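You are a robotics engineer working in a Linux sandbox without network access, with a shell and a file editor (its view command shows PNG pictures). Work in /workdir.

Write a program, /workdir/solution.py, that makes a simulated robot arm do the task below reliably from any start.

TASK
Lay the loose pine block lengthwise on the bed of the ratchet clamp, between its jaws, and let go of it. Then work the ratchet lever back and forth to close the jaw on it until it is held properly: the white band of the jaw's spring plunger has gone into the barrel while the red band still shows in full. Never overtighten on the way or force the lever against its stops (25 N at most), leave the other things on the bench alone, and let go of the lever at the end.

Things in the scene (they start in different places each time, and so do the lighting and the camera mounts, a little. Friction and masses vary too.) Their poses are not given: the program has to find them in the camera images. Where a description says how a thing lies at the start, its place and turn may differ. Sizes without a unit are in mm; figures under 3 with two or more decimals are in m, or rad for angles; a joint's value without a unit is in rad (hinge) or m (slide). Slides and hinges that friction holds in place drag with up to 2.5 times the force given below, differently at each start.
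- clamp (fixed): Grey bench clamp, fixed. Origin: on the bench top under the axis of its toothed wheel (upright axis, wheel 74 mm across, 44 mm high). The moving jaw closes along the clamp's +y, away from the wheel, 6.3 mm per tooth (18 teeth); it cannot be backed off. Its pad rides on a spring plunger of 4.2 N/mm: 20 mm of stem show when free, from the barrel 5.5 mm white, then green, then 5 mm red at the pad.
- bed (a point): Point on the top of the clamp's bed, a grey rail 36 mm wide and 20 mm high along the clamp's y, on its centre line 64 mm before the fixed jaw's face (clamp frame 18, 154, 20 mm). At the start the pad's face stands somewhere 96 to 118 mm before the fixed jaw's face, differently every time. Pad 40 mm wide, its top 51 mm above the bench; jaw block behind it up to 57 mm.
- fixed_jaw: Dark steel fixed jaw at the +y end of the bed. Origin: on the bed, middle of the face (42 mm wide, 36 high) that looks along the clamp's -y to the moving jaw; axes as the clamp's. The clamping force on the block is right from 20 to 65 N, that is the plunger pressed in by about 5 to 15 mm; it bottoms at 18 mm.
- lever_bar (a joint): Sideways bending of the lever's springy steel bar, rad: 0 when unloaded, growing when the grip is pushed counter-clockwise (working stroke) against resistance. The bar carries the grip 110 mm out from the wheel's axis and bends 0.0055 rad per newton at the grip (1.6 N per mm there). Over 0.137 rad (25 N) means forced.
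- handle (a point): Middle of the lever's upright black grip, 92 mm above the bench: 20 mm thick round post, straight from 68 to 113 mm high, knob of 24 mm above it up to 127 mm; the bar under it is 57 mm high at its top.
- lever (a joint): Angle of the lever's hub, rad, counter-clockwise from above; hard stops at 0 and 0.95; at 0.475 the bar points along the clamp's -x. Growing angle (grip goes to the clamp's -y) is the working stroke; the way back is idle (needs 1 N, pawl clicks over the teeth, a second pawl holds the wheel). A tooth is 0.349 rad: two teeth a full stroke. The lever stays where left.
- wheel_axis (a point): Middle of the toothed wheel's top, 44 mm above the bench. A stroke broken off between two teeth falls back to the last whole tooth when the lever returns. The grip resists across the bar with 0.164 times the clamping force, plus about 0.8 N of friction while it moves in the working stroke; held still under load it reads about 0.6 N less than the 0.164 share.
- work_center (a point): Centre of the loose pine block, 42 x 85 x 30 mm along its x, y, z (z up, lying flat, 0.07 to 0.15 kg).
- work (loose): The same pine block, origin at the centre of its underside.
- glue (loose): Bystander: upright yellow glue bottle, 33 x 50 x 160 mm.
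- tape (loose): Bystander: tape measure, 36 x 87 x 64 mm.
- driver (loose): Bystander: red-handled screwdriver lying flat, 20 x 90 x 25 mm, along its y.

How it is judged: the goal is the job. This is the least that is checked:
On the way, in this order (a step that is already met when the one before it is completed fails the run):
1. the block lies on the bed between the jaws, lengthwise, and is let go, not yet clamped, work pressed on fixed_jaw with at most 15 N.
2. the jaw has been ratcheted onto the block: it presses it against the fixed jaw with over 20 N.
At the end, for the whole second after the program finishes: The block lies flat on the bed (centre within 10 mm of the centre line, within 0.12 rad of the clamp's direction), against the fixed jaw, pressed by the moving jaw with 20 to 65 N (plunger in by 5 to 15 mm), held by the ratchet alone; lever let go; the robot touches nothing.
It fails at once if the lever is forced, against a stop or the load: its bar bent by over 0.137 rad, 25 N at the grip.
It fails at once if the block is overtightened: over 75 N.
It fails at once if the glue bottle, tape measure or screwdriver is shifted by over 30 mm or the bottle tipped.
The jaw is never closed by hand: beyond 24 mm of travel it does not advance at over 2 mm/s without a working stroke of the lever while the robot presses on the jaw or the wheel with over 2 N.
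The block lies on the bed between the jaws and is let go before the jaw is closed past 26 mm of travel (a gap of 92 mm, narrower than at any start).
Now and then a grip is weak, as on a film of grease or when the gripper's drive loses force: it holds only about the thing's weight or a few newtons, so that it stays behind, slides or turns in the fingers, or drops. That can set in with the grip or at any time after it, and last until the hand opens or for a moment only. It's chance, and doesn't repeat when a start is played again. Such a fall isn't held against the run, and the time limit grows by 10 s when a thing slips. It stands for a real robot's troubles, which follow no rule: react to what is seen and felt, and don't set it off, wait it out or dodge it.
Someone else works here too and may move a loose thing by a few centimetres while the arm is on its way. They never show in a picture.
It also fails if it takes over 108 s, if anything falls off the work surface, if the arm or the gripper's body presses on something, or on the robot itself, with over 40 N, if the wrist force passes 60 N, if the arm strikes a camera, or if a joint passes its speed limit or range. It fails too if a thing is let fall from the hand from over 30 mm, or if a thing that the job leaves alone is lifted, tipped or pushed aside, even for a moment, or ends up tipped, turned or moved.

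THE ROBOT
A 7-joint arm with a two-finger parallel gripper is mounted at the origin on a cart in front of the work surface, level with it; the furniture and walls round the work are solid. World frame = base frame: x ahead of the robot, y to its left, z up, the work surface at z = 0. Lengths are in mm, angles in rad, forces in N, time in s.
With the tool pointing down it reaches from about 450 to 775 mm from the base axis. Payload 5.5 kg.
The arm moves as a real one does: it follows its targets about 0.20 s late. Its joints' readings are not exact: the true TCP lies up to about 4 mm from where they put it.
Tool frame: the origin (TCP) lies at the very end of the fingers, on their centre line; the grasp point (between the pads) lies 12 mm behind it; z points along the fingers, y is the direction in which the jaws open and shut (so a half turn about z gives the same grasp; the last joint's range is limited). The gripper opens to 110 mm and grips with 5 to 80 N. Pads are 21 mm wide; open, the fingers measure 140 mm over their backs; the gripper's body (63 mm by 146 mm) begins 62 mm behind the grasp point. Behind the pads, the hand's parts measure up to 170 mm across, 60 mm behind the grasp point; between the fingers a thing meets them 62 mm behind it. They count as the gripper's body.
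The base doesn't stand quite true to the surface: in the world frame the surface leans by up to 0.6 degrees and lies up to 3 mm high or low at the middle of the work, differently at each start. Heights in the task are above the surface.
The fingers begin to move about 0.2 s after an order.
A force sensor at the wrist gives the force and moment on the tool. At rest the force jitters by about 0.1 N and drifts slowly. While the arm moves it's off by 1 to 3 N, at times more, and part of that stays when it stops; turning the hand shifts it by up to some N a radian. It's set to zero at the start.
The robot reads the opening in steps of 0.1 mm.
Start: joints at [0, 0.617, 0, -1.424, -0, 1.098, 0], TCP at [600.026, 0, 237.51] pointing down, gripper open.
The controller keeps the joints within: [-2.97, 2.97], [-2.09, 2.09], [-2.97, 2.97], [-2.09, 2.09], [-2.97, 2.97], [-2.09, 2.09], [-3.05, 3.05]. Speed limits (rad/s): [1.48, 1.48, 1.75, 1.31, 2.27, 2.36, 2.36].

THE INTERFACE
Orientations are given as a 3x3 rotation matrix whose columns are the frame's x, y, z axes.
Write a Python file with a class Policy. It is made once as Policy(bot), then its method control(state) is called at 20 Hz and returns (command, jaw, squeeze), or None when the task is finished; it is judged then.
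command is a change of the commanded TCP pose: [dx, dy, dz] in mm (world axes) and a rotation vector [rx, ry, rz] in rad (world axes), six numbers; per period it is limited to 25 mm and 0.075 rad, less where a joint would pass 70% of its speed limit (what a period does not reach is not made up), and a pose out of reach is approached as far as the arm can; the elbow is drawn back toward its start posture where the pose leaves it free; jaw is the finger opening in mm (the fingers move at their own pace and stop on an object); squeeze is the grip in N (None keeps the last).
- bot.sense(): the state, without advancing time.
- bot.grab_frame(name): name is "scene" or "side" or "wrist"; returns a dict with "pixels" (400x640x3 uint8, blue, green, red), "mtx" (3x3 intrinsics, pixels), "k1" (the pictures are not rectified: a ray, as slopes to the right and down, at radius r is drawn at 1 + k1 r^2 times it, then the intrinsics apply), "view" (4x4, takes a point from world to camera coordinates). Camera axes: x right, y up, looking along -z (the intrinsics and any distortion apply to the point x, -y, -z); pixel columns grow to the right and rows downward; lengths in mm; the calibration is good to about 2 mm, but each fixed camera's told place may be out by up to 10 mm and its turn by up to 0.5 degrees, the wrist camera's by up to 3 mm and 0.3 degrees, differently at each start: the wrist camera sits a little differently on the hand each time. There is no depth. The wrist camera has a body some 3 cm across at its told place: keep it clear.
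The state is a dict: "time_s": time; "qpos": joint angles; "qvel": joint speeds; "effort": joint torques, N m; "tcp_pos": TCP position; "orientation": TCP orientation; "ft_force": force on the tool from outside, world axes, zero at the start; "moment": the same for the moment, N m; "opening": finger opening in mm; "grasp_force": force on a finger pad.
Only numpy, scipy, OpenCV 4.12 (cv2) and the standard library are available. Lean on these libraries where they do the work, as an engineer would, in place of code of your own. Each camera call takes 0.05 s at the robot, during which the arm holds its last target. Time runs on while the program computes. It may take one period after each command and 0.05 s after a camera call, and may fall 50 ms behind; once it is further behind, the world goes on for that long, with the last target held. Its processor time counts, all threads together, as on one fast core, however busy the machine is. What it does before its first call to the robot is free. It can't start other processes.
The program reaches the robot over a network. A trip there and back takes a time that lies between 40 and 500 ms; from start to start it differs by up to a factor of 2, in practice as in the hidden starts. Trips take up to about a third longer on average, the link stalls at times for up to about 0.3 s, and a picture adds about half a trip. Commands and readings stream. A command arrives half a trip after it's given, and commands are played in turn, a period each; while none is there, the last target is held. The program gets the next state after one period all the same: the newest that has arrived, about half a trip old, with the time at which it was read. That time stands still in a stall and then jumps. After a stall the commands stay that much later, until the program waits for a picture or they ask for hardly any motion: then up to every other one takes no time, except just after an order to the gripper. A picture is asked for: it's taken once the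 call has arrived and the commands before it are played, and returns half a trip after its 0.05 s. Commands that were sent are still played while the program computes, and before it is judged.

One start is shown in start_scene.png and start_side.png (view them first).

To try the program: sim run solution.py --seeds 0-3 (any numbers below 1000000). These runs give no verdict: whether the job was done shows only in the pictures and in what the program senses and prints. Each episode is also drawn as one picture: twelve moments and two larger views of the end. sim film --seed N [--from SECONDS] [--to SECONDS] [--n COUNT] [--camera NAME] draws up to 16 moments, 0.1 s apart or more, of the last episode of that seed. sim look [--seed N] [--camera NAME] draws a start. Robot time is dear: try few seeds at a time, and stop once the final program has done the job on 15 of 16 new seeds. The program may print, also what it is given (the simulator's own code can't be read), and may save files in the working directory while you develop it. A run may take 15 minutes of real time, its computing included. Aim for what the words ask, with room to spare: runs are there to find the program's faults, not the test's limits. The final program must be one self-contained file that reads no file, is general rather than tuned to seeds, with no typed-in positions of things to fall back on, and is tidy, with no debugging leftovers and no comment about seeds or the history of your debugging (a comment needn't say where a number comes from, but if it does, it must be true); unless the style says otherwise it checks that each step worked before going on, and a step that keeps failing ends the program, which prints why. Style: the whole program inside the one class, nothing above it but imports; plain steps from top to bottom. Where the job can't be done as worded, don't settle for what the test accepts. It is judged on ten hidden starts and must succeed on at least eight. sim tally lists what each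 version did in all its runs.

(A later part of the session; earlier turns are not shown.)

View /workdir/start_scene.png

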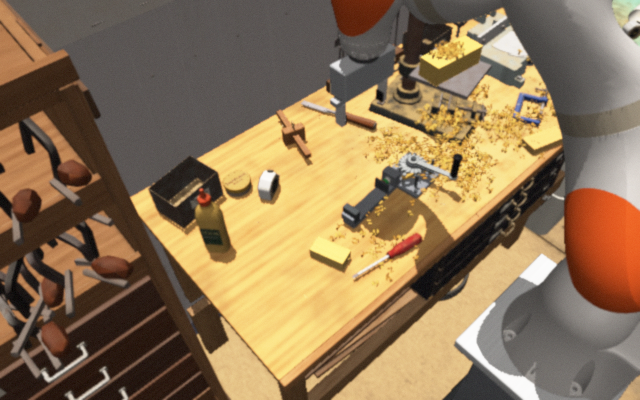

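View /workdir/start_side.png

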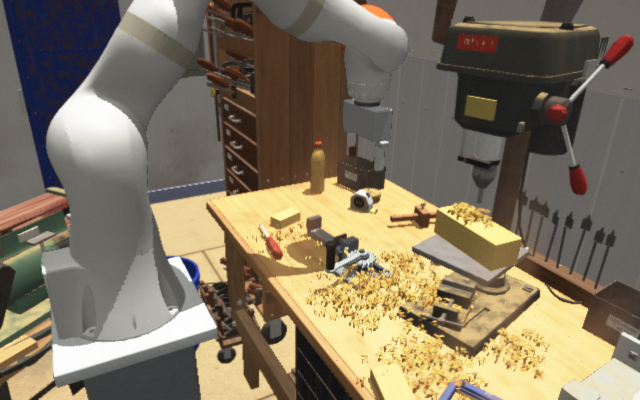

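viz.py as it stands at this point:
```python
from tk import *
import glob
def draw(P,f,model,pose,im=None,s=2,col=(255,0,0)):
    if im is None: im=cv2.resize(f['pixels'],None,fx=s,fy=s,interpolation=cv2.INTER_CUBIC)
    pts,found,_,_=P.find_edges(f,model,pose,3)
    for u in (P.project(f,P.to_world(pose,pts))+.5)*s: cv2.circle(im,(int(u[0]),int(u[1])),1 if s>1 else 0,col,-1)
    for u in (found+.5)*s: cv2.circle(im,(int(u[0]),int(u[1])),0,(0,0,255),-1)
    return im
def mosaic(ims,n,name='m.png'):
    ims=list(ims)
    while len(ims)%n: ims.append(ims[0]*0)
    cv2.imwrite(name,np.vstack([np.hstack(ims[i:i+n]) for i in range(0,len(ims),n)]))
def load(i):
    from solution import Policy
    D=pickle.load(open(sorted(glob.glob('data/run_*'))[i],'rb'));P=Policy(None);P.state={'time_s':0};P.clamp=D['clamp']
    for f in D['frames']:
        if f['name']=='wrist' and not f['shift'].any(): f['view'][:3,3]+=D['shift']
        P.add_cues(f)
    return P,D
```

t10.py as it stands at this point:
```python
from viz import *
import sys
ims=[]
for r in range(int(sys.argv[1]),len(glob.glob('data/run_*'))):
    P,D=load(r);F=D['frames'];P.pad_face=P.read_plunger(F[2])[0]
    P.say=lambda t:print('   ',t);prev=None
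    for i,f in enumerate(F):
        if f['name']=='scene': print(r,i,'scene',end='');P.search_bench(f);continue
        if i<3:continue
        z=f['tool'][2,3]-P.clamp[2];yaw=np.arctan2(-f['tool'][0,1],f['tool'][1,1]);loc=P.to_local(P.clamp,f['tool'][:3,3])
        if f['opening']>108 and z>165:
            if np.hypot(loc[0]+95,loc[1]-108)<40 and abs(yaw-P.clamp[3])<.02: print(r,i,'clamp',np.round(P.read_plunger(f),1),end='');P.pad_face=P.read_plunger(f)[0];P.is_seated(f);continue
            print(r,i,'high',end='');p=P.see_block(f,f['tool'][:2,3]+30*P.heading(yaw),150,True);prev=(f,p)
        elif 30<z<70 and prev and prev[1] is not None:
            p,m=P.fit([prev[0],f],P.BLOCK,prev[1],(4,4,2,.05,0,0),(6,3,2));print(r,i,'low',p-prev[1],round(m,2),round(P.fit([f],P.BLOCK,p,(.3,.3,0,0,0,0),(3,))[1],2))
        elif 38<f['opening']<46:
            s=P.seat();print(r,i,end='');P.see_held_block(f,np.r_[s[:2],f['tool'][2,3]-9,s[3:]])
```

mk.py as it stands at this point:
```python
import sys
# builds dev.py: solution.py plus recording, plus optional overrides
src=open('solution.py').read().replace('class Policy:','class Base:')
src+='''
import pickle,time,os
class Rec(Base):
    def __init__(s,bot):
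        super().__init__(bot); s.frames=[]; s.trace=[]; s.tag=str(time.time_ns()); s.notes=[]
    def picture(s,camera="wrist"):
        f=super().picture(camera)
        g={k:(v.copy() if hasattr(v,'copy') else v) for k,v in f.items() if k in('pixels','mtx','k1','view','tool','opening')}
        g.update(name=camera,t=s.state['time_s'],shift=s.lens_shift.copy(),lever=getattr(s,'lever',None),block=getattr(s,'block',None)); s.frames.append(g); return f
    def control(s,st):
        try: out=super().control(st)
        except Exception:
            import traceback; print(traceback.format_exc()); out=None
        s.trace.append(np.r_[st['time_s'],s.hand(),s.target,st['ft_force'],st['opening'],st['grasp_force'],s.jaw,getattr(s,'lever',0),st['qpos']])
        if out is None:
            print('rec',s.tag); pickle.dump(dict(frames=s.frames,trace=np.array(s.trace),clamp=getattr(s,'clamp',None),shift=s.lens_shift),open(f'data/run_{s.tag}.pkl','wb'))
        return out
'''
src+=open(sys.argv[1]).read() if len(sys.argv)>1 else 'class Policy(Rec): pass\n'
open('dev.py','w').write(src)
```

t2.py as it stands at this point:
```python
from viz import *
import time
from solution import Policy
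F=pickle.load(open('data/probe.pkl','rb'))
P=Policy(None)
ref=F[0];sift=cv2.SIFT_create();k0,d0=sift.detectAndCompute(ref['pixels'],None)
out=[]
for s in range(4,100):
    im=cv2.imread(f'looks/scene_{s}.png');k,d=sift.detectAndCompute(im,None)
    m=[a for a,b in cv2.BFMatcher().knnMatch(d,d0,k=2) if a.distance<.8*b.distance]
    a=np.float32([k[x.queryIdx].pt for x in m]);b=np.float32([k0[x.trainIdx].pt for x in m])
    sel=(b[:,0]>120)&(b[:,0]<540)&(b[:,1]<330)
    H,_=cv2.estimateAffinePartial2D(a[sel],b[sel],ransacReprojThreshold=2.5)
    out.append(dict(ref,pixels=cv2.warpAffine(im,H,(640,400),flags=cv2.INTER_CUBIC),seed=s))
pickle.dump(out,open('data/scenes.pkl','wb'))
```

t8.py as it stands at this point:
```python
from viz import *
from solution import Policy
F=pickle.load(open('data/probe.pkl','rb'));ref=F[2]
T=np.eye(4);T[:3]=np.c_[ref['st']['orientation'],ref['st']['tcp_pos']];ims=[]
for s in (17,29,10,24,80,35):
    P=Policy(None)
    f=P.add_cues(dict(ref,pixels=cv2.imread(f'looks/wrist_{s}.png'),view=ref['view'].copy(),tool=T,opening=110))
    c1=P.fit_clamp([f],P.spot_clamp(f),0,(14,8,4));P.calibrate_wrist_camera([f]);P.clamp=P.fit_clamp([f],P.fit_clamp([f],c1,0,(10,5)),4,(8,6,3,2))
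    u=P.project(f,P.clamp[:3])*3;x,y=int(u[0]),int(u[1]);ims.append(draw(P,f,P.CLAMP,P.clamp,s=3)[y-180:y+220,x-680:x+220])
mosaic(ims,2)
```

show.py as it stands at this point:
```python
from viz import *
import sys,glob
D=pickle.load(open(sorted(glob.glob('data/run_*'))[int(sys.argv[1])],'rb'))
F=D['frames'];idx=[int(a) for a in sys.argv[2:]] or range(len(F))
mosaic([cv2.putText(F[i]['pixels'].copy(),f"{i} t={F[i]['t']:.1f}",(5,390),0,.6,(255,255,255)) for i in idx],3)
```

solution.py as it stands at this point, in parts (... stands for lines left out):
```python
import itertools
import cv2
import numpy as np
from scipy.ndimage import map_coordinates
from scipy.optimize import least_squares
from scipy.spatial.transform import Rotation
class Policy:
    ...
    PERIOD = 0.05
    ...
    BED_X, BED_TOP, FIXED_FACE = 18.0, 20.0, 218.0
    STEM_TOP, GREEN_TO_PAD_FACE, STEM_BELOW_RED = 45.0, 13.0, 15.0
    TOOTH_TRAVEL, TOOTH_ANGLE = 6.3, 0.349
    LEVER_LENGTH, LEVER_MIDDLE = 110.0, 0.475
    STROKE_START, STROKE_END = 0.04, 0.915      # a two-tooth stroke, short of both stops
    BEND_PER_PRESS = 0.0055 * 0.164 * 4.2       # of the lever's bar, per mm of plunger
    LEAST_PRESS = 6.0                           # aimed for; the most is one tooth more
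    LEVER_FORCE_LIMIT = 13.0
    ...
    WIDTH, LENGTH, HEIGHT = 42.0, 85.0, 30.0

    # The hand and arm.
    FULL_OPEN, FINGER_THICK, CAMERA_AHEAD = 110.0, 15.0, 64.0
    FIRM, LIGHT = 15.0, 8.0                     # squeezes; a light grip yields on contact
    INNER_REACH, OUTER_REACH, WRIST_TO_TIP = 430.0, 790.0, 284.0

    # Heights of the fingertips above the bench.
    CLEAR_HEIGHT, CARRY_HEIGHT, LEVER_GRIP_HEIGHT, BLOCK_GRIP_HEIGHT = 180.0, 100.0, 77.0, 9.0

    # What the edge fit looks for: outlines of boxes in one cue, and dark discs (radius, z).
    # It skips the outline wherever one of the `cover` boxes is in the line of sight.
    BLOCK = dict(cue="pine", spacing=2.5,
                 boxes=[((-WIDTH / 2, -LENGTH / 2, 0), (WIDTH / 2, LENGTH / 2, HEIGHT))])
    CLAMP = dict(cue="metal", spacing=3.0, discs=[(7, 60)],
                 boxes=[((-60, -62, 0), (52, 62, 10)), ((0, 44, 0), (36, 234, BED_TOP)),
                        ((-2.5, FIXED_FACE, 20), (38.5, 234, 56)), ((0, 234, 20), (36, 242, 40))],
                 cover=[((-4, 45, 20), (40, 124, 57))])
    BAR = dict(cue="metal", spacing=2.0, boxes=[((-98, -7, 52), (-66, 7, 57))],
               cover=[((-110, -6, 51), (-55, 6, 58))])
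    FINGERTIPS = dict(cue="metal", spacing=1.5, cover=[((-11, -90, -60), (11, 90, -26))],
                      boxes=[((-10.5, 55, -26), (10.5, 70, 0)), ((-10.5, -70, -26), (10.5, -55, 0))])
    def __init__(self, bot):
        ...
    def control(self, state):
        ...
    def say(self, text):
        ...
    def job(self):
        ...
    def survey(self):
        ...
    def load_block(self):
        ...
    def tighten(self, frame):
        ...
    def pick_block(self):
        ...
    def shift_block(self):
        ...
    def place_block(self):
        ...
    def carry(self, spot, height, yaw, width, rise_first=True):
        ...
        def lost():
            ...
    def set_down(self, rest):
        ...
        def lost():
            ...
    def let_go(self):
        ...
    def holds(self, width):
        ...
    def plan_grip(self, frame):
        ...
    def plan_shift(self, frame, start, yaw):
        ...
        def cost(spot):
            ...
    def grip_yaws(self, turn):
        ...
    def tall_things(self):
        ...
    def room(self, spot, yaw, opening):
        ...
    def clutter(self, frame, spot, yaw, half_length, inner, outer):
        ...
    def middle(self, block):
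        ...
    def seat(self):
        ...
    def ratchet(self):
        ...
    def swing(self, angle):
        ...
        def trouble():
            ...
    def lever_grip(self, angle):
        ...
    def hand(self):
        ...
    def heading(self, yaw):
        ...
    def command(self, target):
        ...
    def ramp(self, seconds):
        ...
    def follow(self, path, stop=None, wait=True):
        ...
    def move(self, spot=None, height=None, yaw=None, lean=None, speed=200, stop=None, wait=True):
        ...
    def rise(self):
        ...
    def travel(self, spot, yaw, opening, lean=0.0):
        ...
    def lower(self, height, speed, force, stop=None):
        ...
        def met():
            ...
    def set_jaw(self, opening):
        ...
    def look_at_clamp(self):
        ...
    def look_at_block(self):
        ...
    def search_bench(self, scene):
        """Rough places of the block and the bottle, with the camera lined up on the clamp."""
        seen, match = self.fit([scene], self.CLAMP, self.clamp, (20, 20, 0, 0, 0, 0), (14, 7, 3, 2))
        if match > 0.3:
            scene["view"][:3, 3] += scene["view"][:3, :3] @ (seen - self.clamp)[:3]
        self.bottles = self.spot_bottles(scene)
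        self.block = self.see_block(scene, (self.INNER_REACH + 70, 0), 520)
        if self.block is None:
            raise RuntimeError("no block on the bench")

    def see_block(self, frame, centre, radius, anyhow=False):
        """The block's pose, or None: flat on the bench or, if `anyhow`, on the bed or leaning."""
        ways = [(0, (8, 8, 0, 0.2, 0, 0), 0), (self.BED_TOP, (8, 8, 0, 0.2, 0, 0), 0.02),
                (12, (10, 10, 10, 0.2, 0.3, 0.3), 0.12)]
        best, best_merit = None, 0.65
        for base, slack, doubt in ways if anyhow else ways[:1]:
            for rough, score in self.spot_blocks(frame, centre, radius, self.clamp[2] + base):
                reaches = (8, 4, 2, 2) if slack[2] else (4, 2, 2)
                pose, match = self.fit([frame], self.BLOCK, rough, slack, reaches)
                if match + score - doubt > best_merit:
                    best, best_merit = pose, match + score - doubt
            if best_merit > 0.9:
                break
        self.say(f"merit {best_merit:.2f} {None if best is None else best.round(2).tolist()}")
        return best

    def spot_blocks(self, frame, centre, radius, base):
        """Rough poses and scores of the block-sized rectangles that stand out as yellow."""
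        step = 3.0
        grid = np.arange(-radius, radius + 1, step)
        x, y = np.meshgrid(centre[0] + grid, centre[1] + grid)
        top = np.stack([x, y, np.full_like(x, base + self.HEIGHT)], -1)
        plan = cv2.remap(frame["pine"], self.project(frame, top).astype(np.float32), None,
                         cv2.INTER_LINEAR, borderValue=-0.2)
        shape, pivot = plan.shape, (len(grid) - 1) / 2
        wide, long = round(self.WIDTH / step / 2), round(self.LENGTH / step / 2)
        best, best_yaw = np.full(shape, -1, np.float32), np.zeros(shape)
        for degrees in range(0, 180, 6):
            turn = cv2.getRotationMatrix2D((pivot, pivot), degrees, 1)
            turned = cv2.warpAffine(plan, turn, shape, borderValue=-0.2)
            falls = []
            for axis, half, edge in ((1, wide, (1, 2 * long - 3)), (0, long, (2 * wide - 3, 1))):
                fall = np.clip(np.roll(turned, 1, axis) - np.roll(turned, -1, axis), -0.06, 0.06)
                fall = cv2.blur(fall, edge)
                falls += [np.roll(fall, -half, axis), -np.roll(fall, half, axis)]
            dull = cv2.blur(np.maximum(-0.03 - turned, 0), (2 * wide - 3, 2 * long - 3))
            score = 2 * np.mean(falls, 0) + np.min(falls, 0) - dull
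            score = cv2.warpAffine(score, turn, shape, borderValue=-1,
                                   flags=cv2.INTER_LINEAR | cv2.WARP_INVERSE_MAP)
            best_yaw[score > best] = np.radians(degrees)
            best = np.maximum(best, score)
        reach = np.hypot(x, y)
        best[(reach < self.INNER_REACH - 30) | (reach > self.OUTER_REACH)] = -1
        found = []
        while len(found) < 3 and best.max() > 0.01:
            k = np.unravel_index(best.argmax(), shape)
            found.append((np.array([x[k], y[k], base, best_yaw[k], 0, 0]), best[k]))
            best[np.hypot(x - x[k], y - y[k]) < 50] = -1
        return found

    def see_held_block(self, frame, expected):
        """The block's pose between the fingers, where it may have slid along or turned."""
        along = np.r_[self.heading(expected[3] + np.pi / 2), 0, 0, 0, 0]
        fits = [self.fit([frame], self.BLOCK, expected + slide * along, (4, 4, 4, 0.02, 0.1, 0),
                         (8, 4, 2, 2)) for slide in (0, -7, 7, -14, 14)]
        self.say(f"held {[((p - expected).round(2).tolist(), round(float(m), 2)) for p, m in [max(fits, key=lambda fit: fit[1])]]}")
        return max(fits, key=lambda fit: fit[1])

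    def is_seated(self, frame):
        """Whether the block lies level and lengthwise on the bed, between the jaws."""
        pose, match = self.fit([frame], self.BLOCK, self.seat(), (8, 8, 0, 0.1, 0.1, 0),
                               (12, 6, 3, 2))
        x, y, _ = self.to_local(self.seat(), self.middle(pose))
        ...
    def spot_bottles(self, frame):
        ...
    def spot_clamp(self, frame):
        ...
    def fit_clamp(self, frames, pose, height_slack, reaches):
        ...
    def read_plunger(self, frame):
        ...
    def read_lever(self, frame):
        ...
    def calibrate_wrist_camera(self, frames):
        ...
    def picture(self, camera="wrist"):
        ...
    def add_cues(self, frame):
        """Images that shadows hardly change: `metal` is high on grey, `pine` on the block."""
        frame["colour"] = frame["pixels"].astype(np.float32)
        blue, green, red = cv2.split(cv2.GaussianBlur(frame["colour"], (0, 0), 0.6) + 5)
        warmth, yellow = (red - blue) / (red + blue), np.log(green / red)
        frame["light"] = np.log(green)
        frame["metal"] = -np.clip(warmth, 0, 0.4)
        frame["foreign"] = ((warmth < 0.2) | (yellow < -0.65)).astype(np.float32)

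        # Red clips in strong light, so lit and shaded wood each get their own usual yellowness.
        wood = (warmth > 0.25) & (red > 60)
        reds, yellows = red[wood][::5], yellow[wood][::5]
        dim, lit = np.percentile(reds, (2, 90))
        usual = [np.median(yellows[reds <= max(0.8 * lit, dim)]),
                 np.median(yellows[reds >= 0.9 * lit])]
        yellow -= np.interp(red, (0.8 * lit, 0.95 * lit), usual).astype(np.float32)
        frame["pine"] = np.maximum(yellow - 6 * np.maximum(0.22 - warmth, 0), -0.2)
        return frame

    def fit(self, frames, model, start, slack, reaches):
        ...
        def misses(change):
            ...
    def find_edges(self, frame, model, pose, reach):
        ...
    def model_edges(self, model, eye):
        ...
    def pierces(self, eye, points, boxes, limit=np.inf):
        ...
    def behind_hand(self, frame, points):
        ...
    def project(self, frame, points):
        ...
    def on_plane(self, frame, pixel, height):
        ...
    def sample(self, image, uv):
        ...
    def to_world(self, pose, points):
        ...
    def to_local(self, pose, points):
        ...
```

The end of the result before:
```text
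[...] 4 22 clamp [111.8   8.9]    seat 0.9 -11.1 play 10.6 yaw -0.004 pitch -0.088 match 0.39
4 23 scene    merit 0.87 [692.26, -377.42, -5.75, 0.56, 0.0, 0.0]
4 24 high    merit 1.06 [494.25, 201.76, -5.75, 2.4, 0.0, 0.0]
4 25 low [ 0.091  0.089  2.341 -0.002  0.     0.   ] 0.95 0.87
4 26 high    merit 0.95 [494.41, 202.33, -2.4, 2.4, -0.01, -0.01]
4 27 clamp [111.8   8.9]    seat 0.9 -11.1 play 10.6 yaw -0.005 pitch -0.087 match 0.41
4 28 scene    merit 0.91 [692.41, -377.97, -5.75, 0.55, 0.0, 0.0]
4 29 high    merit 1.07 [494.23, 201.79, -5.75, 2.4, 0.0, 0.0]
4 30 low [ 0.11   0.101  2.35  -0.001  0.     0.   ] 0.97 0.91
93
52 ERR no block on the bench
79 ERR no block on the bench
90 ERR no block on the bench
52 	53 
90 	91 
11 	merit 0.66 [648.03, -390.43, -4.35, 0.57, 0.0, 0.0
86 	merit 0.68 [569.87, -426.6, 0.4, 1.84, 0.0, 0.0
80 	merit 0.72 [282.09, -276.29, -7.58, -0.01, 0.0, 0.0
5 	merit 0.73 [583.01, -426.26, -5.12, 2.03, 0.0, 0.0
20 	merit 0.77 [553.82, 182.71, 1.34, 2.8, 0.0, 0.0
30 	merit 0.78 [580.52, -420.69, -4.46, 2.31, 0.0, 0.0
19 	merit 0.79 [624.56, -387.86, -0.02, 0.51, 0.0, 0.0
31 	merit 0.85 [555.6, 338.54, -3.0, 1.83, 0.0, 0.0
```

```bash
cd /workdir; cat > bench.py <<'E'
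from viz import *
import sys,os,importlib.util
from multiprocessing import Pool
def mod(reps):
    s=open('solution.py').read()
    for a,b in reps:
        assert a in s,a
        s=s.replace(a,b)
    d={};exec(s,d);return d['Policy']
S={f['seed']:f for f in pickle.load(open('data/scenes.pkl','rb'))}
def cases():
    C=[dict(f=dict(S[s],tool=None),z=-2,c=(500,0),r=520,id=f's{s}') for s in S]
    F=pickle.load(open('data/probe.pkl','rb'));ref=F[2];T=np.eye(4);T[:3]=np.c_[ref['st']['orientation'],ref['st']['tcp_pos']]
    for r in range(len(glob.glob('data/run_*'))):
        P,D=load(r)
        for i,f in enumerate(D['frames']):
            g={k:v for k,v in f.items() if k in('pixels','mtx','k1','view','tool','opening')}
            if r==4 and i>9: continue
            if f['name']=='scene': C.append(dict(f=g,z=P.clamp[2],c=(500,0),r=520,id=f'r{r}.{i}s'));continue
            yaw=np.arctan2(-f['tool'][0,1],f['tool'][1,1])
            if i>2 and f['opening']>108 and abs(yaw-P.clamp[3])>.02: C.append(dict(f=g,z=P.clamp[2],c=f['tool'][:2,3]+30*P.heading(yaw),r=150,id=f'r{r}.{i}'))
    return C
def one(a):
    reps,c=a;P=mod(reps)(None);f=P.add_cues(dict(c['f']));out=[]
    for rough,score in P.spot_blocks(f,c['c'],c['r'],c['z']):
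        p,m=P.fit([f],P.BLOCK,rough,(8,8,0,.2,0,0),(4,2,2));out.append((p,m,score))
    return out
SC="score = 2 * np.mean(falls, 0) + np.min(falls, 0) - dull"
REG='''face = (2 * wide - 3, 2 * long - 3)
            tint = np.clip(turned, -0.05, 0.12)
            inside = cv2.blur(tint, face)
            rough = cv2.blur(np.abs(cv2.Laplacian(tint, -1)), face)
            score = 2 * np.mean(falls, 0) + np.min(falls, 0) - dull + A * inside - B * rough'''
W="(0.8 * lit, 0.95 * lit)"
V={'wide_reg':[(W,"(0.6 * lit, lit)"),(SC,REG.replace('A *','1 *').replace('B *','1 *'))]}
for w in ("(0.8 * lit, 0.95 * lit)","(0.7 * lit, lit)","(0.85 * lit, lit)","(0.7 * lit, 0.9 * lit)"):
  for A,B in((1,1),(.5,1.5),(1,2)): V[f'{w} {A} {B}']=[(W,w),(SC,REG.replace('A *',f'{A} *').replace('B *',f'{B} *'))]
if len(sys.argv)>1: V={'wide_reg':[],'cur':[]}
if __name__=='__main__':
    C=cases();GT=pickle.load(open('data/gt.pkl','rb')) if os.path.exists('data/gt.pkl') else {}
    with Pool(4) as pool:
        for k,reps in V.items():
            R=pool.map(one,[(reps,c) for c in C]);rows=[]
            for c,r in zip(C,R):
                if c['id'] not in GT: GT[c['id']]=max([x for x in r if x[0][1]>150],key=lambda x:x[1]+x[2])[0]
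                t=[m+s for p,m,s in r if np.linalg.norm(p[:2]-GT[c['id']][:2])<(12 if c['r']>200 else 3)];fl=[m+s for p,m,s in r if np.linalg.norm(p[:2]-GT[c['id']][:2])>30]
                rows.append((max(t,default=0)-max(fl+[.5]),max(t,default=0),max(fl,default=0),c['id']))
            rows.sort();print(k,'minT %.2f maxF %.2f'%(min(r[1] for r in rows),max(r[2] for r in rows)),[(r[3],round(float(r[1]),2),round(float(r[2]),2)) for r in rows[:6]])
    pickle.dump(GT,open('data/gt.pkl','wb'))
E
OMP_NUM_THREADS=1 python3 bench.py
```

```text
Traceback (most recent call last):
  File "/workdir/bench.py", line 45, in <module>
    if c['id'] not in GT: GT[c['id']]=max([x for x in r if x[0][1]>150],key=lambda x:x[1]+x[2])[0]
                                      ~~~^^^^^^^^^^^^^^^^^^^^^^^^^^^^^^^^^^^^^^^^^^^^^^^^^^^^^^
ValueError: max() iterable argument is empty
```

```bash
cd /workdir; python3 - <<'E'
s=open('bench.py').read()
s=s.replace("""        for k,reps in V.items():
            R=pool.map(one,[(reps,c) for c in C]);rows=[]
""","""        ALL={k:pool.map(one,[(reps,c) for c in C]) for k,reps in V.items()}
        for j,c in enumerate(C):
            if c['id'] not in GT: GT[c['id']]=max([x for R in ALL.values() for x in R[j] if x[0][1]>150],key=lambda x:x[1]+x[2])[0]
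        for k,R in ALL.items():
            rows=[]
""")
open('bench.py','w').write(s)
E
OMP_NUM_THREADS=1 python3 bench.py
```

```text
Traceback (most recent call last):
  File "/workdir/bench.py", line 44, in <module>
    if c['id'] not in GT: GT[c['id']]=max([x for R in ALL.values() for x in R[j] if x[0][1]>150],key=lambda x:x[1]+x[2])[0]
                                      ~~~^^^^^^^^^^^^^^^^^^^^^^^^^^^^^^^^^^^^^^^^^^^^^^^^^^^^^^^^^^^^^^^^^^^^^^^^^^^^^^^
ValueError: max() iterable argument is empty
```

```bash
cd /workdir; sed -i "s/key=lambda x:x\[1\]+x\[2\])\[0\]/key=lambda x:x[1]+x[2],default=[np.zeros(6)])[0]/" bench.py; OMP_NUM_THREADS=1 python3 bench.py
```

```text
wide_reg minT 0.00 maxF 0.95 [('s67', 0.0, 0.88), ('s79', 0.0, 0.85), ('s70', 0.0, 0.84), ('s76', 0.0, 0.83), ('s77', 0.0, 0.82), ('s30', 0.0, 0.82)]
(0.8 * lit, 0.95 * lit) 1 1 minT 0.00 maxF 0.95 [('s30', 0.0, 0.88), ('s76', 0.0, 0.86), ('s96', 0.0, 0.85), ('s70', 0.0, 0.85), ('s73', 0.0, 0.84), ('s79', 0.0, 0.84)]
(0.8 * lit, 0.95 * lit) 0.5 1.5 minT 0.00 maxF 0.89 [('s30', 0.0, 0.82), ('s70', 0.0, 0.78), ('s79', 0.0, 0.78), ('s58', 0.0, 0.77), ('s65', 0.0, 0.77), ('s52', 0.0, 0.76)]
(0.8 * lit, 0.95 * lit) 1 2 minT 0.00 maxF 0.94 [('s97', 0.0, 0.86), ('s67', 0.0, 0.85), ('s70', 0.0, 0.84), ('s96', 0.0, 0.84), ('s79', 0.0, 0.84), ('s58', 0.0, 0.83)]
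(0.7 * lit, lit) 1 1 minT 0.00 maxF 0.90 [('s76', 0.0, 0.86), ('s79', 0.0, 0.85), ('s65', 0.0, 0.83), ('s70', 0.0, 0.82), ('s30', 0.0, 0.82), ('s73', 0.0, 0.81)]
(0.7 * lit, lit) 0.5 1.5 minT 0.00 maxF 0.84 [('s76', 0.0, 0.8), ('s70', 0.0, 0.76), ('s30', 0.0, 0.76), ('s52', 0.0, 0.74), ('s65', 0.0, 0.68), ('s79', 0.0, 0.65)]
(0.7 * lit, lit) 1 2 minT 0.00 maxF 0.88 [('s97', 0.0, 0.84), ('s70', 0.0, 0.82), ('s73', 0.0, 0.81), ('s52', 0.0, 0.8), ('s79', 0.0, 0.77), ('s90', 0.0, 0.76)]
(0.85 * lit, lit) 1 1 minT 0.00 maxF 0.93 [('r4.8s', 0.0, 0.89), ('r4.0s', 0.0, 0.88), ('s97', 0.0, 0.86), ('s5', 0.0, 0.86), ('s20', 0.0, 0.85), ('s80', 0.0, 0.84)]
(0.85 * lit, lit) 0.5 1.5 minT 0.00 maxF 0.87 [('r4.8s', 0.0, 0.83), ('s5', 0.0, 0.79), ('s20', 0.0, 0.78), ('s70', 0.0, 0.77), ('s96', 0.0, 0.77), ('s52', 0.0, 0.75)]
(0.85 * lit, lit) 1 2 minT 0.00 maxF 0.92 [('r4.8s', 0.0, 0.88), ('s97', 0.0, 0.85), ('s96', 0.0, 0.82), ('s52', 0.0, 0.81), ('s73', 0.0, 0.8), ('s86', 0.0, 0.8)]
(0.7 * lit, 0.9 * lit) 1 1 minT 0.00 maxF 0.91 [('s76', 0.0, 0.86), ('s67', 0.0, 0.84), ('s70', 0.0, 0.84), ('s73', 0.0, 0.83), ('s30', 0.0, 0.82), ('s65', 0.0, 0.75)]
(0.7 * lit, 0.9 * lit) 0.5 1.5 minT 0.00 maxF 0.85 [('s76', 0.0, 0.8), ('s70', 0.0, 0.77), ('s30', 0.0, 0.76), ('r4.6', 0.0, 0.37), ('r4.9', 0.0, 0.38), ('r4.3', 0.0, 0.39)]
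(0.7 * lit, 0.9 * lit) 1 2 minT 0.00 maxF 0.90 [('s97', 0.0, 0.86), ('s76', 0.0, 0.84), ('s70', 0.0, 0.83), ('s73', 0.0, 0.82), ('s30', 0.0, 0.8), ('s90', 0.0, 0.8)]
```

```bash
cd /workdir; rm data/gt.pkl; python3 - <<'E'
s=open('bench.py').read()
a=s.index("REG='''");b=s.index("if len(sys.argv)")
s=s[:a]+'''REG="""face = (2 * wide - 1, 2 * long - 1)
            inside = cv2.blur(turned, face)
            spread = np.sqrt(np.abs(cv2.blur(turned ** 2, face) - inside ** 2))
            plain = np.maximum(turned, -0.02)
            side, end = cv2.blur(plain, (3, face[1])), cv2.blur(plain, (face[0], 3))
            around = np.array([np.roll(side, s * (wide + 3), 1) for s in (-1, 1)] + [np.roll(end, s * (long + 3), 0) for s in (-1, 1)])
            rise = np.minimum(inside - around, 0.12)
            score = A * (2 * np.mean(falls, 0) + np.min(falls, 0)) + rise.mean(0) + rise.min(0) - B * spread"""
W="(0.8 * lit, 0.95 * lit)"
V={}
for w in ("(0.6 * lit, lit)","(0.7 * lit, lit)","(0.8 * lit, 0.95 * lit)","(0.8 * lit, lit)"):
  for A,B in((0,1),(.5,1.5),(1,2)): V[f'{w} {A} {B}']=[(W,w),(SC,REG.replace('A *',f'{A} *').replace('B *',f'{B} *'))]
'''+s[b:]
s=s.replace("            if r==4 and i>9: continue\n","            if r==4 and i>9: continue\n            if i==1: continue\n").replace("if i>2 and f['opening']>108 and abs(yaw-P.clamp[3])>.02:","if i>2 and f['opening']>108 and abs(yaw-P.clamp[3])>.03 and f['tool'][2,3]>160:")
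open('bench.py','w').write(s)
E
OMP_NUM_THREADS=1 python3 bench.py
```

```text
(0.6 * lit, lit) 0 1 minT 0.00 maxF 0.83 [('r4.6', 0.0, 0.37), ('r4.9', 0.0, 0.37), ('r4.3', 0.0, 0.39), ('s46', 1.0, 0.74), ('s97', 1.0, 0.72), ('s15', 1.01, 0.73)]
(0.6 * lit, lit) 0.5 1.5 minT 0.00 maxF 0.82 [('r4.6', 0.0, 0.34), ('r4.9', 0.0, 0.41), ('r4.3', 0.0, 0.43), ('r4.0s', 1.07, 0.81), ('s97', 1.03, 0.74), ('s15', 1.08, 0.78)]
(0.6 * lit, lit) 1 2 minT 0.00 maxF 0.86 [('r4.6', 0.0, 0.36), ('r4.0s', 1.11, 0.83), ('s88', 1.15, 0.86), ('s72', 1.09, 0.8), ('s70', 1.12, 0.8), ('r4.8s', 1.17, 0.85)]
(0.7 * lit, lit) 0 1 minT 0.00 maxF 0.79 [('s97', 0.0, 0.75), ('s76', 0.0, 0.68), ('s52', 0.0, 0.56), ('r4.6', 0.0, 0.32), ('s65', 0.92, 0.7), ('s5', 1.01, 0.78)]
(0.7 * lit, lit) 0.5 1.5 minT 0.00 maxF 0.83 [('r4.6', 0.0, 0.34), ('r4.9', 0.0, 0.4), ('s65', 0.94, 0.71), ('s70', 1.01, 0.77), ('s5', 1.04, 0.79), ('r4.0s', 1.05, 0.78)]
(0.7 * lit, lit) 1 2 minT 0.00 maxF 0.85 [('s90', 0.0, 0.7), ('r4.6', 0.0, 0.36), ('r4.9', 0.0, 0.44), ('r4.8s', 1.02, 0.82), ('s70', 1.03, 0.79), ('r4.0s', 1.08, 0.8)]
(0.8 * lit, 0.95 * lit) 0 1 minT 0.00 maxF 0.77 [('s97', 0.0, 0.72), ('s5', 0.0, 0.7), ('r4.8s', 0.0, 0.67), ('s52', 0.0, 0.63), ('r4.0s', 0.93, 0.77), ('s70', 0.97, 0.77)]
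(0.8 * lit, 0.95 * lit) 0.5 1.5 minT 0.00 maxF 0.82 [('r4.6', 0.0, 0.34), ('r4.8s', 0.88, 0.8), ('r4.0s', 0.96, 0.82), ('s70', 0.98, 0.79), ('s65', 0.94, 0.71), ('s31', 0.97, 0.71)]
(0.8 * lit, 0.95 * lit) 1 2 minT 0.00 maxF 0.93 [('s90', 0.0, 0.69), ('r4.6', 0.0, 0.35), ('r4.8s', 0.92, 0.83), ('r4.0s', 0.99, 0.84), ('s70', 0.98, 0.81), ('s31', 1.04, 0.76)]
(0.8 * lit, lit) 0 1 minT 0.00 maxF 0.80 [('s97', 0.0, 0.73), ('s5', 0.0, 0.69), ('r4.0s', 0.0, 0.68), ('r4.8s', 0.0, 0.67), ('s52', 0.0, 0.57), ('s31', 0.86, 0.72)]
(0.8 * lit, lit) 0.5 1.5 minT 0.00 maxF 0.83 [('r4.8s', 0.0, 0.82), ('s97', 0.0, 0.75), ('s5', 0.0, 0.67), ('s90', 0.0, 0.66), ('s52', 0.0, 0.55), ('s31', 0.93, 0.74)]
(0.8 * lit, lit) 1 2 minT 0.00 maxF 0.86 [('r4.8s', 0.0, 0.86), ('s90', 0.0, 0.69), ('r4.0s', 0.97, 0.82), ('s24', 1.04, 0.85), ('s70', 1.0, 0.79), ('s31', 1.01, 0.76)]
```

```bash
cd /workdir; python3 - <<'E'
s=open('solution.py').read()
a=s.index("        wood = (warmth > 0.25) & (red > 60)");b=s.index("        dim, lit = np.perc")
s=s[:a]+'''        bench = np.mgrid[self.INNER_REACH:self.OUTER_REACH:6, -450:450:6, 0:1].reshape(3, -1).T
        uv = self.project(frame, bench).astype(int)
        u, v = uv[np.all((uv >= 0) & (uv < red.shape[::-1]), axis=1)].T
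        wood = (warmth[v, u] > 0.25) & (yellow[v, u] > -0.5)
        reds, yellows = red[v, u][wood], yellow[v, u][wood]
'''+s[b:]
open('solution.py','w').write(s)
s=open('bench.py').read()
s=s.replace('''for w in ("(0.6 * lit, lit)","(0.7 * lit, lit)","(0.8 * lit, 0.95 * lit)","(0.8 * lit, lit)"):
  for A,B in((0,1),(.5,1.5),(1,2))''','''for w in ("(0.7 * lit, lit)","(0.8 * lit, 0.95 * lit)","(0.8 * lit, lit)","(0.87 * lit, .97*lit)"):
  for A,B in((.5,1),(1,1),(2,1.5))''')
open('bench.py','w').write(s)
E
OMP_NUM_THREADS=1 python3 bench.py
```

```text
(0.7 * lit, lit) 0.5 1 minT 0.00 maxF 0.82 [('r4.6', 0.0, 0.35), ('r4.9', 0.0, 0.41), ('s31', 0.88, 0.68), ('s39', 0.91, 0.71), ('s8', 0.95, 0.73), ('s38', 0.92, 0.7)]
(0.7 * lit, lit) 1 1 minT 0.00 maxF 0.87 [('r4.6', 0.0, 0.37), ('s57', 0.99, 0.81), ('s31', 0.97, 0.72), ('s65', 0.92, 0.67), ('s39', 1.0, 0.74), ('s8', 1.04, 0.77)]
(0.7 * lit, lit) 2 1.5 minT 0.00 maxF 0.96 [('s74', 0.0, 0.74), ('r4.6', 0.0, 0.49), ('s65', 0.97, 0.73), ('s57', 1.16, 0.89), ('s31', 1.14, 0.86), ('s8', 1.21, 0.91)]
(0.8 * lit, 0.95 * lit) 0.5 1 minT 0.00 maxF 0.83 [('r4.6', 0.0, 0.34), ('s31', 0.87, 0.73), ('s39', 0.91, 0.7), ('s38', 0.92, 0.69), ('s65', 0.87, 0.65), ('s57', 0.9, 0.66)]
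(0.8 * lit, 0.95 * lit) 1 1 minT 0.00 maxF 0.91 [('r4.6', 0.0, 0.44), ('s31', 0.96, 0.86), ('s57', 0.99, 0.81), ('s65', 0.92, 0.68), ('s21', 1.13, 0.86), ('s61', 1.05, 0.78)]
(0.8 * lit, 0.95 * lit) 2 1.5 minT 0.00 maxF 1.01 [('s74', 0.0, 0.76), ('r4.6', 0.0, 0.5), ('s31', 1.12, 0.92), ('s65', 0.97, 0.75), ('s8', 1.25, 1.01), ('s57', 1.16, 0.89)]
(0.8 * lit, lit) 0.5 1 minT 0.87 maxF 0.80 [('s31', 0.87, 0.8), ('s7', 0.91, 0.69), ('s38', 0.91, 0.69), ('s39', 0.91, 0.69), ('s65', 0.87, 0.63), ('s57', 0.9, 0.66)]
(0.8 * lit, lit) 1 1 minT 0.92 maxF 0.91 [('s31', 0.96, 0.84), ('s8', 1.04, 0.9), ('s57', 0.99, 0.82), ('s65', 0.92, 0.67), ('s7', 0.99, 0.73), ('s24', 1.03, 0.76)]
(0.8 * lit, lit) 2 1.5 minT 0.00 maxF 0.98 [('s74', 0.0, 0.73), ('s31', 1.13, 0.9), ('s8', 1.21, 0.97), ('s65', 0.97, 0.73), ('s57', 1.16, 0.9), ('r4.8s', 1.17, 0.88)]
(0.87 * lit, .97*lit) 0.5 1 minT 0.87 maxF 0.83 [('s31', 0.89, 0.78), ('s43', 1.01, 0.83), ('s39', 0.91, 0.7), ('s38', 0.92, 0.69), ('s65', 0.87, 0.63), ('s57', 0.9, 0.66)]
(0.87 * lit, .97*lit) 1 1 minT 0.92 maxF 0.88 [('s31', 0.97, 0.82), ('s57', 0.99, 0.82), ('s43', 1.1, 0.88), ('s61', 1.03, 0.78), ('s65', 0.92, 0.67), ('s39', 1.0, 0.73)]
(0.87 * lit, .97*lit) 2 1.5 minT 0.00 maxF 0.98 [('s74', 0.0, 0.73), ('s65', 0.0, 0.73), ('s8', 1.2, 0.98), ('s57', 1.16, 0.9), ('s31', 1.14, 0.88), ('r4.8s', 1.16, 0.87)]
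```

```bash
cd /workdir; python3 - <<'E'
s=open('solution.py').read()
s=s.replace("(0.8 * lit, 0.95 * lit)","(0.87 * lit, 0.97 * lit)")
a=s.index("    def spot_blocks");b=s.index("    def see_held_block")
s=s[:a]+'''    def spot_blocks(self, frame, centre, radius, base):
        """Rough poses and scores of the block-sized rectangles that stand out as yellow."""
        grid = np.arange(-radius, radius + 1, self.PLAN_STEP)
        x, y = np.meshgrid(centre[0] + grid, centre[1] + grid)
        top = np.stack([x, y, np.full_like(x, base + self.HEIGHT)], -1)
        plan = cv2.remap(frame["pine"], self.project(frame, top).astype(np.float32), None,
                         cv2.INTER_LINEAR, borderValue=-0.2)
        pivot = (len(grid) - 1) / 2
        best, best_yaw = np.full(plan.shape, -1, np.float32), np.zeros(plan.shape)
        for degrees in range(0, 180, 6):
            turn = cv2.getRotationMatrix2D((pivot, pivot), degrees, 1)
            score = self.block_scores(cv2.warpAffine(plan, turn, plan.shape, borderValue=-0.2))
            score = cv2.warpAffine(score, turn, plan.shape, borderValue=-1,
                                   flags=cv2.INTER_LINEAR | cv2.WARP_INVERSE_MAP)
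            best_yaw[score > best] = np.radians(degrees)
            best = np.maximum(best, score)
        reach = np.hypot(x, y)
        best[(reach < self.INNER_REACH - 30) | (reach > self.OUTER_REACH)] = -1
        found = []
        while len(found) < 4 and best.max() > 0.01:
            k = np.unravel_index(best.argmax(), plan.shape)
            found.append((np.array([x[k], y[k], base, best_yaw[k], 0, 0]), best[k]))
            best[np.hypot(x - x[k], y - y[k]) < 20] = -1
        return found

    def block_scores(self, plan):
        """How much an upright rectangle on each cell is even, yellower than round it, and sharp."""
        wide, long = (round(size / self.PLAN_STEP / 2) for size in (self.WIDTH, self.LENGTH))
        face = (2 * wide - 1, 2 * long - 1)
        inside = cv2.blur(plan, face)
        spread = np.sqrt(np.abs(cv2.blur(plan ** 2, face) - inside ** 2))
        rises, falls = [], []
        for axis, half, strip in ((1, wide, (1, face[1])), (0, long, (face[0], 1))):
            around = cv2.blur(np.maximum(plan, -0.02), np.maximum(strip, 3))
            fall = np.clip(np.roll(plan, 1, axis) - np.roll(plan, -1, axis), -0.06, 0.06)
            fall = cv2.blur(fall, strip)
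            for side in (-1, 1):
                rises.append(np.minimum(inside - np.roll(around, -side * (half + 3), axis), 0.12))
                falls.append(side * np.roll(fall, -side * half, axis))
        return np.mean(rises, 0) + np.min(rises, 0) + 2 * np.mean(falls, 0) + np.min(falls, 0) - spread

'''+s[b:]
s=s.replace("self.see_block(scene, (self.INNER_REACH + 70, 0), 520)","self.see_block(scene, *self.FREE_BENCH)")
s=s.replace('''    # Heights of the fingertips''','''    # The circle that is searched: what the arm reaches of the bench, short of the drill press.
    FREE_BENCH, PLAN_STEP = ((520.0, 190.0), 375.0), 3.0

    # Heights of the fingertips''')
s=s.replace("best, best_merit = None, 0.65","best, best_merit = None, 0.72").replace("if best_merit > 0.9:","if best_merit > 0.95:")
open('solution.py','w').write(s)
s=open('bench.py').read().replace("c=(500,0),r=520","c=(520,190),r=375").replace("V={'wide_reg':[],'cur':[]}","V={'cur':[]}")
open('bench.py','w').write(s)
E
OMP_NUM_THREADS=1 python3 bench.py 1; python3 t10.py 0 | grep -v clamp | head -40
```

```text
cur minT 0.92 maxF 0.74 [('s65', 0.92, 0.58), ('s64', 1.09, 0.73), ('s39', 1.0, 0.64), ('s57', 0.98, 0.6), ('s8', 1.02, 0.58), ('r0.0s', 0.97, 0.53)]
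0 0 scene    merit 0.97 [494.63, 300.32, -4.52, 0.07, 0.0, 0.0]
0 3 high    merit 1.19 [485.61, 317.13, -4.52, 0.08, 0.0, 0.0]
0 4 low [-0.432  0.412 -0.801 -0.004  0.     0.   ] 0.94 0.92
0 5    held [([-0.03, 0.36, 0.39, -0.0, 0.01, 0.0], 0.87)]
1 0 scene    merit 1.29 [583.93, 382.64, -3.9, 1.98, 0.0, 0.0]
1 3 high    merit 1.36 [600.17, 376.57, -3.9, 1.99, 0.0, 0.0]
1 4 low [-0.575 -0.136 -0.226  0.001  0.     0.   ] 0.98 0.94
1 5 high    merit 1.41 [559.07, 359.57, -3.9, 1.99, 0.0, 0.0]
1 6 low [-0.345 -0.17  -0.768  0.011  0.     0.   ] 0.9 0.9
1 7    held [([-0.07, 0.55, 0.75, -0.0, 0.01, 0.0], 0.81)]
2 0 scene    merit 0.97 [494.84, 300.24, -4.33, 0.07, 0.0, 0.0]
2 3 high    merit 1.14 [485.59, 317.31, -4.33, 0.07, 0.0, 0.0]
2 4 low [-0.298  0.443 -1.903 -0.001  0.     0.   ] 0.93 0.94
2 5    held [([-0.06, 0.3, 0.27, -0.0, 0.01, 0.0], 0.88)]
3 0 scene    merit 1.16 [461.78, 257.89, 3.07, 2.83, 0.0, 0.0]
3 3 high    merit 1.17 [464.21, 254.88, 3.07, 2.83, 0.0, 0.0]
3 4 low [-0.154  0.429  0.19  -0.001  0.     0.   ] 0.91 0.88
3 5    held [([0.3, 0.99, -3.29, -0.01, 0.01, 0.0], 0.85)]
4 0 scene    merit 1.17 [489.94, 204.18, -5.75, 2.39, 0.0, 0.0]
4 3 high    merit 1.30 [493.64, 202.61, -5.75, 2.38, 0.0, 0.0]
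4 4 low [ 0.077 -0.054  2.175 -0.001  0.     0.   ] 0.93 0.88
4 5    held [([1.0, 14.48, -0.45, -0.01, 0.02, 0.0], 0.82)]
4 6 high    merit 1.26 [493.88, 202.9, -5.75, 2.38, 0.0, 0.0]
4 8 scene    merit 1.07 [490.1, 204.22, -5.75, 2.38, 0.0, 0.0]
4 9 high    merit 1.29 [493.67, 202.52, -5.75, 2.38, 0.0, 0.0]
4 10 low [ 0.05  -0.031  2.051 -0.001  0.     0.   ] 0.91 0.83
4 11 high    merit 1.26 [493.84, 202.77, -5.75, 2.38, 0.0, 0.0]
4 13 scene    merit 1.07 [490.14, 204.25, -5.75, 2.38, 0.0, 0.0]
4 14 high    merit 1.29 [493.67, 202.49, -5.75, 2.38, 0.0, 0.0]
4 15 low [ 0.031 -0.031  2.08  -0.001  0.     0.   ] 0.9 0.81
4 16 high    merit 1.26 [493.87, 202.81, -5.75, 2.38, 0.0, 0.0]
4 18 scene    merit 1.08 [490.05, 204.16, -5.75, 2.38, 0.0, 0.0]
4 19 high    merit 1.29 [493.7, 202.53, -5.75, 2.38, 0.0, 0.0]
4 20 low [ 0.027 -0.034  2.078 -0.001  0.     0.   ] 0.92 0.86
4 21 high    merit 1.27 [494.5, 202.12, -5.75, 2.4, 0.0, 0.0]
4 23 scene    merit 1.09 [490.68, 203.31, -5.75, 2.4, 0.0, 0.0]
4 24 high    merit 1.29 [494.28, 201.81, -5.75, 2.4, 0.0, 0.0]
4 25 low [ 0.018 -0.018  2.01  -0.001  0.     0.   ] 0.93 0.89
4 26 high    merit 1.26 [494.45, 202.08, -5.75, 2.4, 0.0, 0.0]
4 28 scene    merit 1.10 [490.66, 203.19, -5.75, 2.4, 0.0, 0.0]
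```

```bash
cd /workdir; sed -i 's/best, best_merit = None, 0.72/best, best_merit = None, 0.78/' solution.py; python3 mk.py; sim run dev.py --seeds 5,75,48,53,36,86
```

```text
seed 5: ran (43.98 s, 0.27 s of it while the program computed)
  peaks (forces smoothed over 0.04 s; joint_speed as a share of its limit): {'wrist_N': 10.9, 'joint_speed': 0.49}
  printed:
      2.0 s  merit 1.17 [489.95, 204.2, -5.81, 2.39, 0.0, 0.0]
      2.0 s  clamp found, gap 106.3 mm
      5.5 s  merit 1.30 [493.71, 202.54, -5.81, 2.38, 0.0, 0.0]
     13.5 s  held [([-0.24, 0.35, -0.09, -0.0, 0.01, 0.0], 0.88)]
     21.3 s  seat 1.9 0.9 play 10.6 yaw -0.003 pitch 0.008 match 0.95
     21.3 s  the block lies on the bed
     31.1 s  stroke of 2: pad 122.09 plunger at -10.9 mm
     35.8 s  stroke of 2: pad 133.15 plunger at +1.7 mm
     39.5 s  stroke of 1: pad 133.21 plunger at +8.0 mm
     42.3 s  seat 1.7 0.9 play -0.0 yaw 0.005 pitch 0.051 match 0.96
     42.3 s  done: plunger in by about 7.1 mm
    rec 1799221860553042005
seed 75: ran (41.98 s, 0.36 s of it while the program computed)
  peaks (forces smoothed over 0.04 s; joint_speed as a share of its limit): {'wrist_N': 15.05, 'joint_speed': 0.59}; upsets: ['work was moved 33 mm at 4.0 s']
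  printed:
      2.3 s  merit 1.38 [476.12, 255.16, -3.51, 2.56, 0.0, 0.0]
      2.3 s  clamp found, gap 100.1 mm
      5.7 s  merit 1.23 [502.33, 239.64, -3.51, 2.56, 0.0, 0.0]
     14.2 s  held [([0.26, 0.7, 1.32, -0.0, 0.02, 0.0], 0.85)]
     21.5 s  seat 0.6 1.6 play 7.5 yaw 0.002 pitch 0.070 match 0.92
     21.5 s  the block lies on the bed
     32.7 s  stroke of 2: pad 128.58 plunger at -4.4 mm
     37.4 s  stroke of 2: pad 133.30 plunger at +8.2 mm
     40.3 s  seat 0.5 1.9 play -0.2 yaw 0.004 pitch 0.086 match 0.92
     40.3 s  done: plunger in by about 7.7 mm
    rec 1799221860914296185
seed 48: stopped at 128.01 s: out of time (128.01 s, 0.64 s of it while the program computed)
  peaks (forces smoothed over 0.04 s; joint_speed as a share of its limit): {'wrist_N': 16.76, 'joint_speed': 0.5}; upsets: ['work was moved 16 mm at 2.8 s']
  printed:
      1.8 s  merit 1.28 [608.99, 262.14, -4.28, 2.73, 0.0, 0.0]
      1.8 s  clamp found, gap 117.0 mm
      5.2 s  merit 1.33 [622.83, 270.38, -4.28, 2.73, 0.0, 0.0]
     13.7 s  held [([-0.82, 10.45, 10.64, -0.0, 0.24, 0.0], 0.75)]
     13.7 s  the block has slid or turned in the fingers: putting it back
     23.8 s  merit 1.33 [622.62, 270.34, -4.28, 2.72, 0.0, 0.0]
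     32.5 s  held [([-0.54, 5.61, 3.72, 0.0, 0.14, 0.0], 0.94)]
     32.5 s  the block has slid or turned in the fingers: putting it back
     45.3 s  merit 1.36 [622.31, 270.31, -4.28, 2.72, 0.0, 0.0]
     54.2 s  held [([-0.7, 9.1, 8.01, -0.0, 0.29, 0.0], 0.91)]
     54.2 s  the block has slid or turned in the fingers: putting it back
     65.4 s  merit 1.36 [622.08, 270.27, -4.28, 2.72, 0.0, 0.0]
     74.3 s  held [([-0.54, 6.02, 3.72, -0.0, 0.15, 0.0], 0.92)]
     74.3 s  the block has slid or turned in the fingers: putting it back
     86.6 s  merit 1.36 [621.9, 270.45, -4.28, 2.72, 0.0, 0.0]
     95.3 s  held [([-0.53, 5.97, 3.66, -0.0, 0.15, 0.0], 0.9)]
     95.3 s  the block has slid or turned in the fingers: putting it back
    108.4 s  merit 1.36 [621.67, 270.5, -4.28, 2.72, 0.0, 0.0]
    117.1 s  held [([-0.57, 5.78, 3.59, -0.0, 0.14, 0.0], 0.92)]
    117.1 s  the block has slid or turned in the fingers: putting it back
seed 53: ran (47.51 s, 0.23 s of it while the program computed)
  peaks (forces smoothed over 0.04 s; joint_speed as a share of its limit): {'wrist_N': 15.83, 'joint_speed': 0.45}
  printed:
      2.8 s  merit 1.29 [414.12, 250.5, 1.97, 2.7, 0.0, 0.0]
      2.8 s  clamp found, gap 109.8 mm
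      6.2 s  merit 1.24 [413.84, 250.13, 1.97, 2.72, 0.0, 0.0]
     14.5 s  held [([-0.31, 0.59, 0.53, 0.01, 0.01, 0.0], 0.8)]
     23.4 s  seat 1.4 0.6 play 12.4 yaw 0.004 pitch -0.008 match 0.92
     23.4 s  the block lies on the bed
     33.1 s  stroke of 2: pad 115.48 plunger at -17.5 mm
     38.0 s  stroke of 2: pad 128.05 plunger at -4.9 mm
     42.9 s  stroke of 2: pad 132.77 plunger at +7.7 mm
     45.8 s  seat 1.2 1.1 play -0.1 yaw 0.007 pitch 0.048 match 0.96
     45.8 s  done: plunger in by about 7.7 mm
    rec 1799221861657724624
seed 36: ran (46.98 s, 0.19 s of it while the program computed)
  peaks (forces smoothed over 0.04 s; joint_speed as a share of its limit): {'wrist_N': 12.58, 'joint_speed': 0.55}
  printed:
      2.0 s  merit 1.21 [410.16, 329.71, -0.37, 2.39, 0.0, 0.0]
      2.0 s  clamp found, gap 98.1 mm
      5.5 s  merit 1.11 [406.59, 325.22, -0.37, 2.4, 0.0, 0.0]
     15.6 s  held [([-0.28, -0.11, 3.79, 0.01, 0.0, 0.0], 0.9)]
     25.7 s  seat 1.9 1.3 play 6.5 yaw 0.004 pitch 0.009 match 0.87
     25.7 s  the block lies on the bed
     37.0 s  stroke of 2: pad 128.25 plunger at -4.7 mm
     42.1 s  stroke of 2: pad 132.95 plunger at +7.9 mm
     45.1 s  seat 1.7 1.2 play -0.2 yaw 0.004 pitch 0.046 match 0.83
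     45.1 s  done: plunger in by about 7.6 mm
    rec 1799221956890801824
seed 86: stopped at 108.01 s: out of time (108.01 s, 0.57 s of it while the program computed)
  peaks (forces smoothed over 0.04 s; joint_speed as a share of its limit): {'wrist_N': 15.97, 'joint_speed': 0.47}
  printed:
      2.3 s  merit 1.10 [395.07, 416.54, 1.33, 2.01, 0.0, 0.0]
      2.3 s  clamp found, gap 101.7 mm
      6.0 s  merit 1.40 [396.94, 413.79, 1.33, 2.01, 0.0, 0.0]
     15.7 s  held [([-0.11, 3.94, 4.19, 0.0, 0.13, 0.0], 0.95)]
     15.7 s  the block has slid or turned in the fingers: putting it back
     27.4 s  merit 1.38 [397.01, 413.35, 1.33, 2.0, 0.0, 0.0]
     37.1 s  held [([-0.1, 4.07, 3.75, 0.01, 0.13, 0.0], 0.93)]
     37.1 s  the block has slid or turned in the fingers: putting it back
     48.8 s  merit 1.37 [397.06, 412.95, 1.33, 1.99, 0.0, 0.0]
     58.5 s  held [([-0.3, -1.67, 2.98, 0.01, 0.12, 0.0], 0.88)]
     58.5 s  the block has slid or turned in the fingers: putting it back
     69.9 s  merit 1.38 [397.17, 412.63, 1.33, 1.99, 0.0, 0.0]
     79.5 s  held [([-0.09, 4.32, 4.32, 0.01, 0.14, 0.0], 0.93)]
     79.5 s  the block has slid or turned in the fingers: putting it back
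     91.7 s  merit 1.37 [397.25, 412.21, 1.33, 1.98, 0.0, 0.0]
    101.4 s  held [([-0.31, -1.89, 2.98, 0.01, 0.11, 0.0], 0.86)]
    101.4 s  the block has slid or turned in the fingers: putting it back
seed 5 drawn, picture: /workdir/pics/film_13_5.png
seed 36 drawn, picture: /workdir/pics/film_13_36.png
seed 48 drawn, picture: /workdir/pics/film_13_48.png
seed 53 drawn, picture: /workdir/pics/film_13_53.png
seed 75 drawn, picture: /workdir/pics/film_13_75.png
seed 86 drawn, picture: /workdir/pics/film_13_86.png
6 run
```

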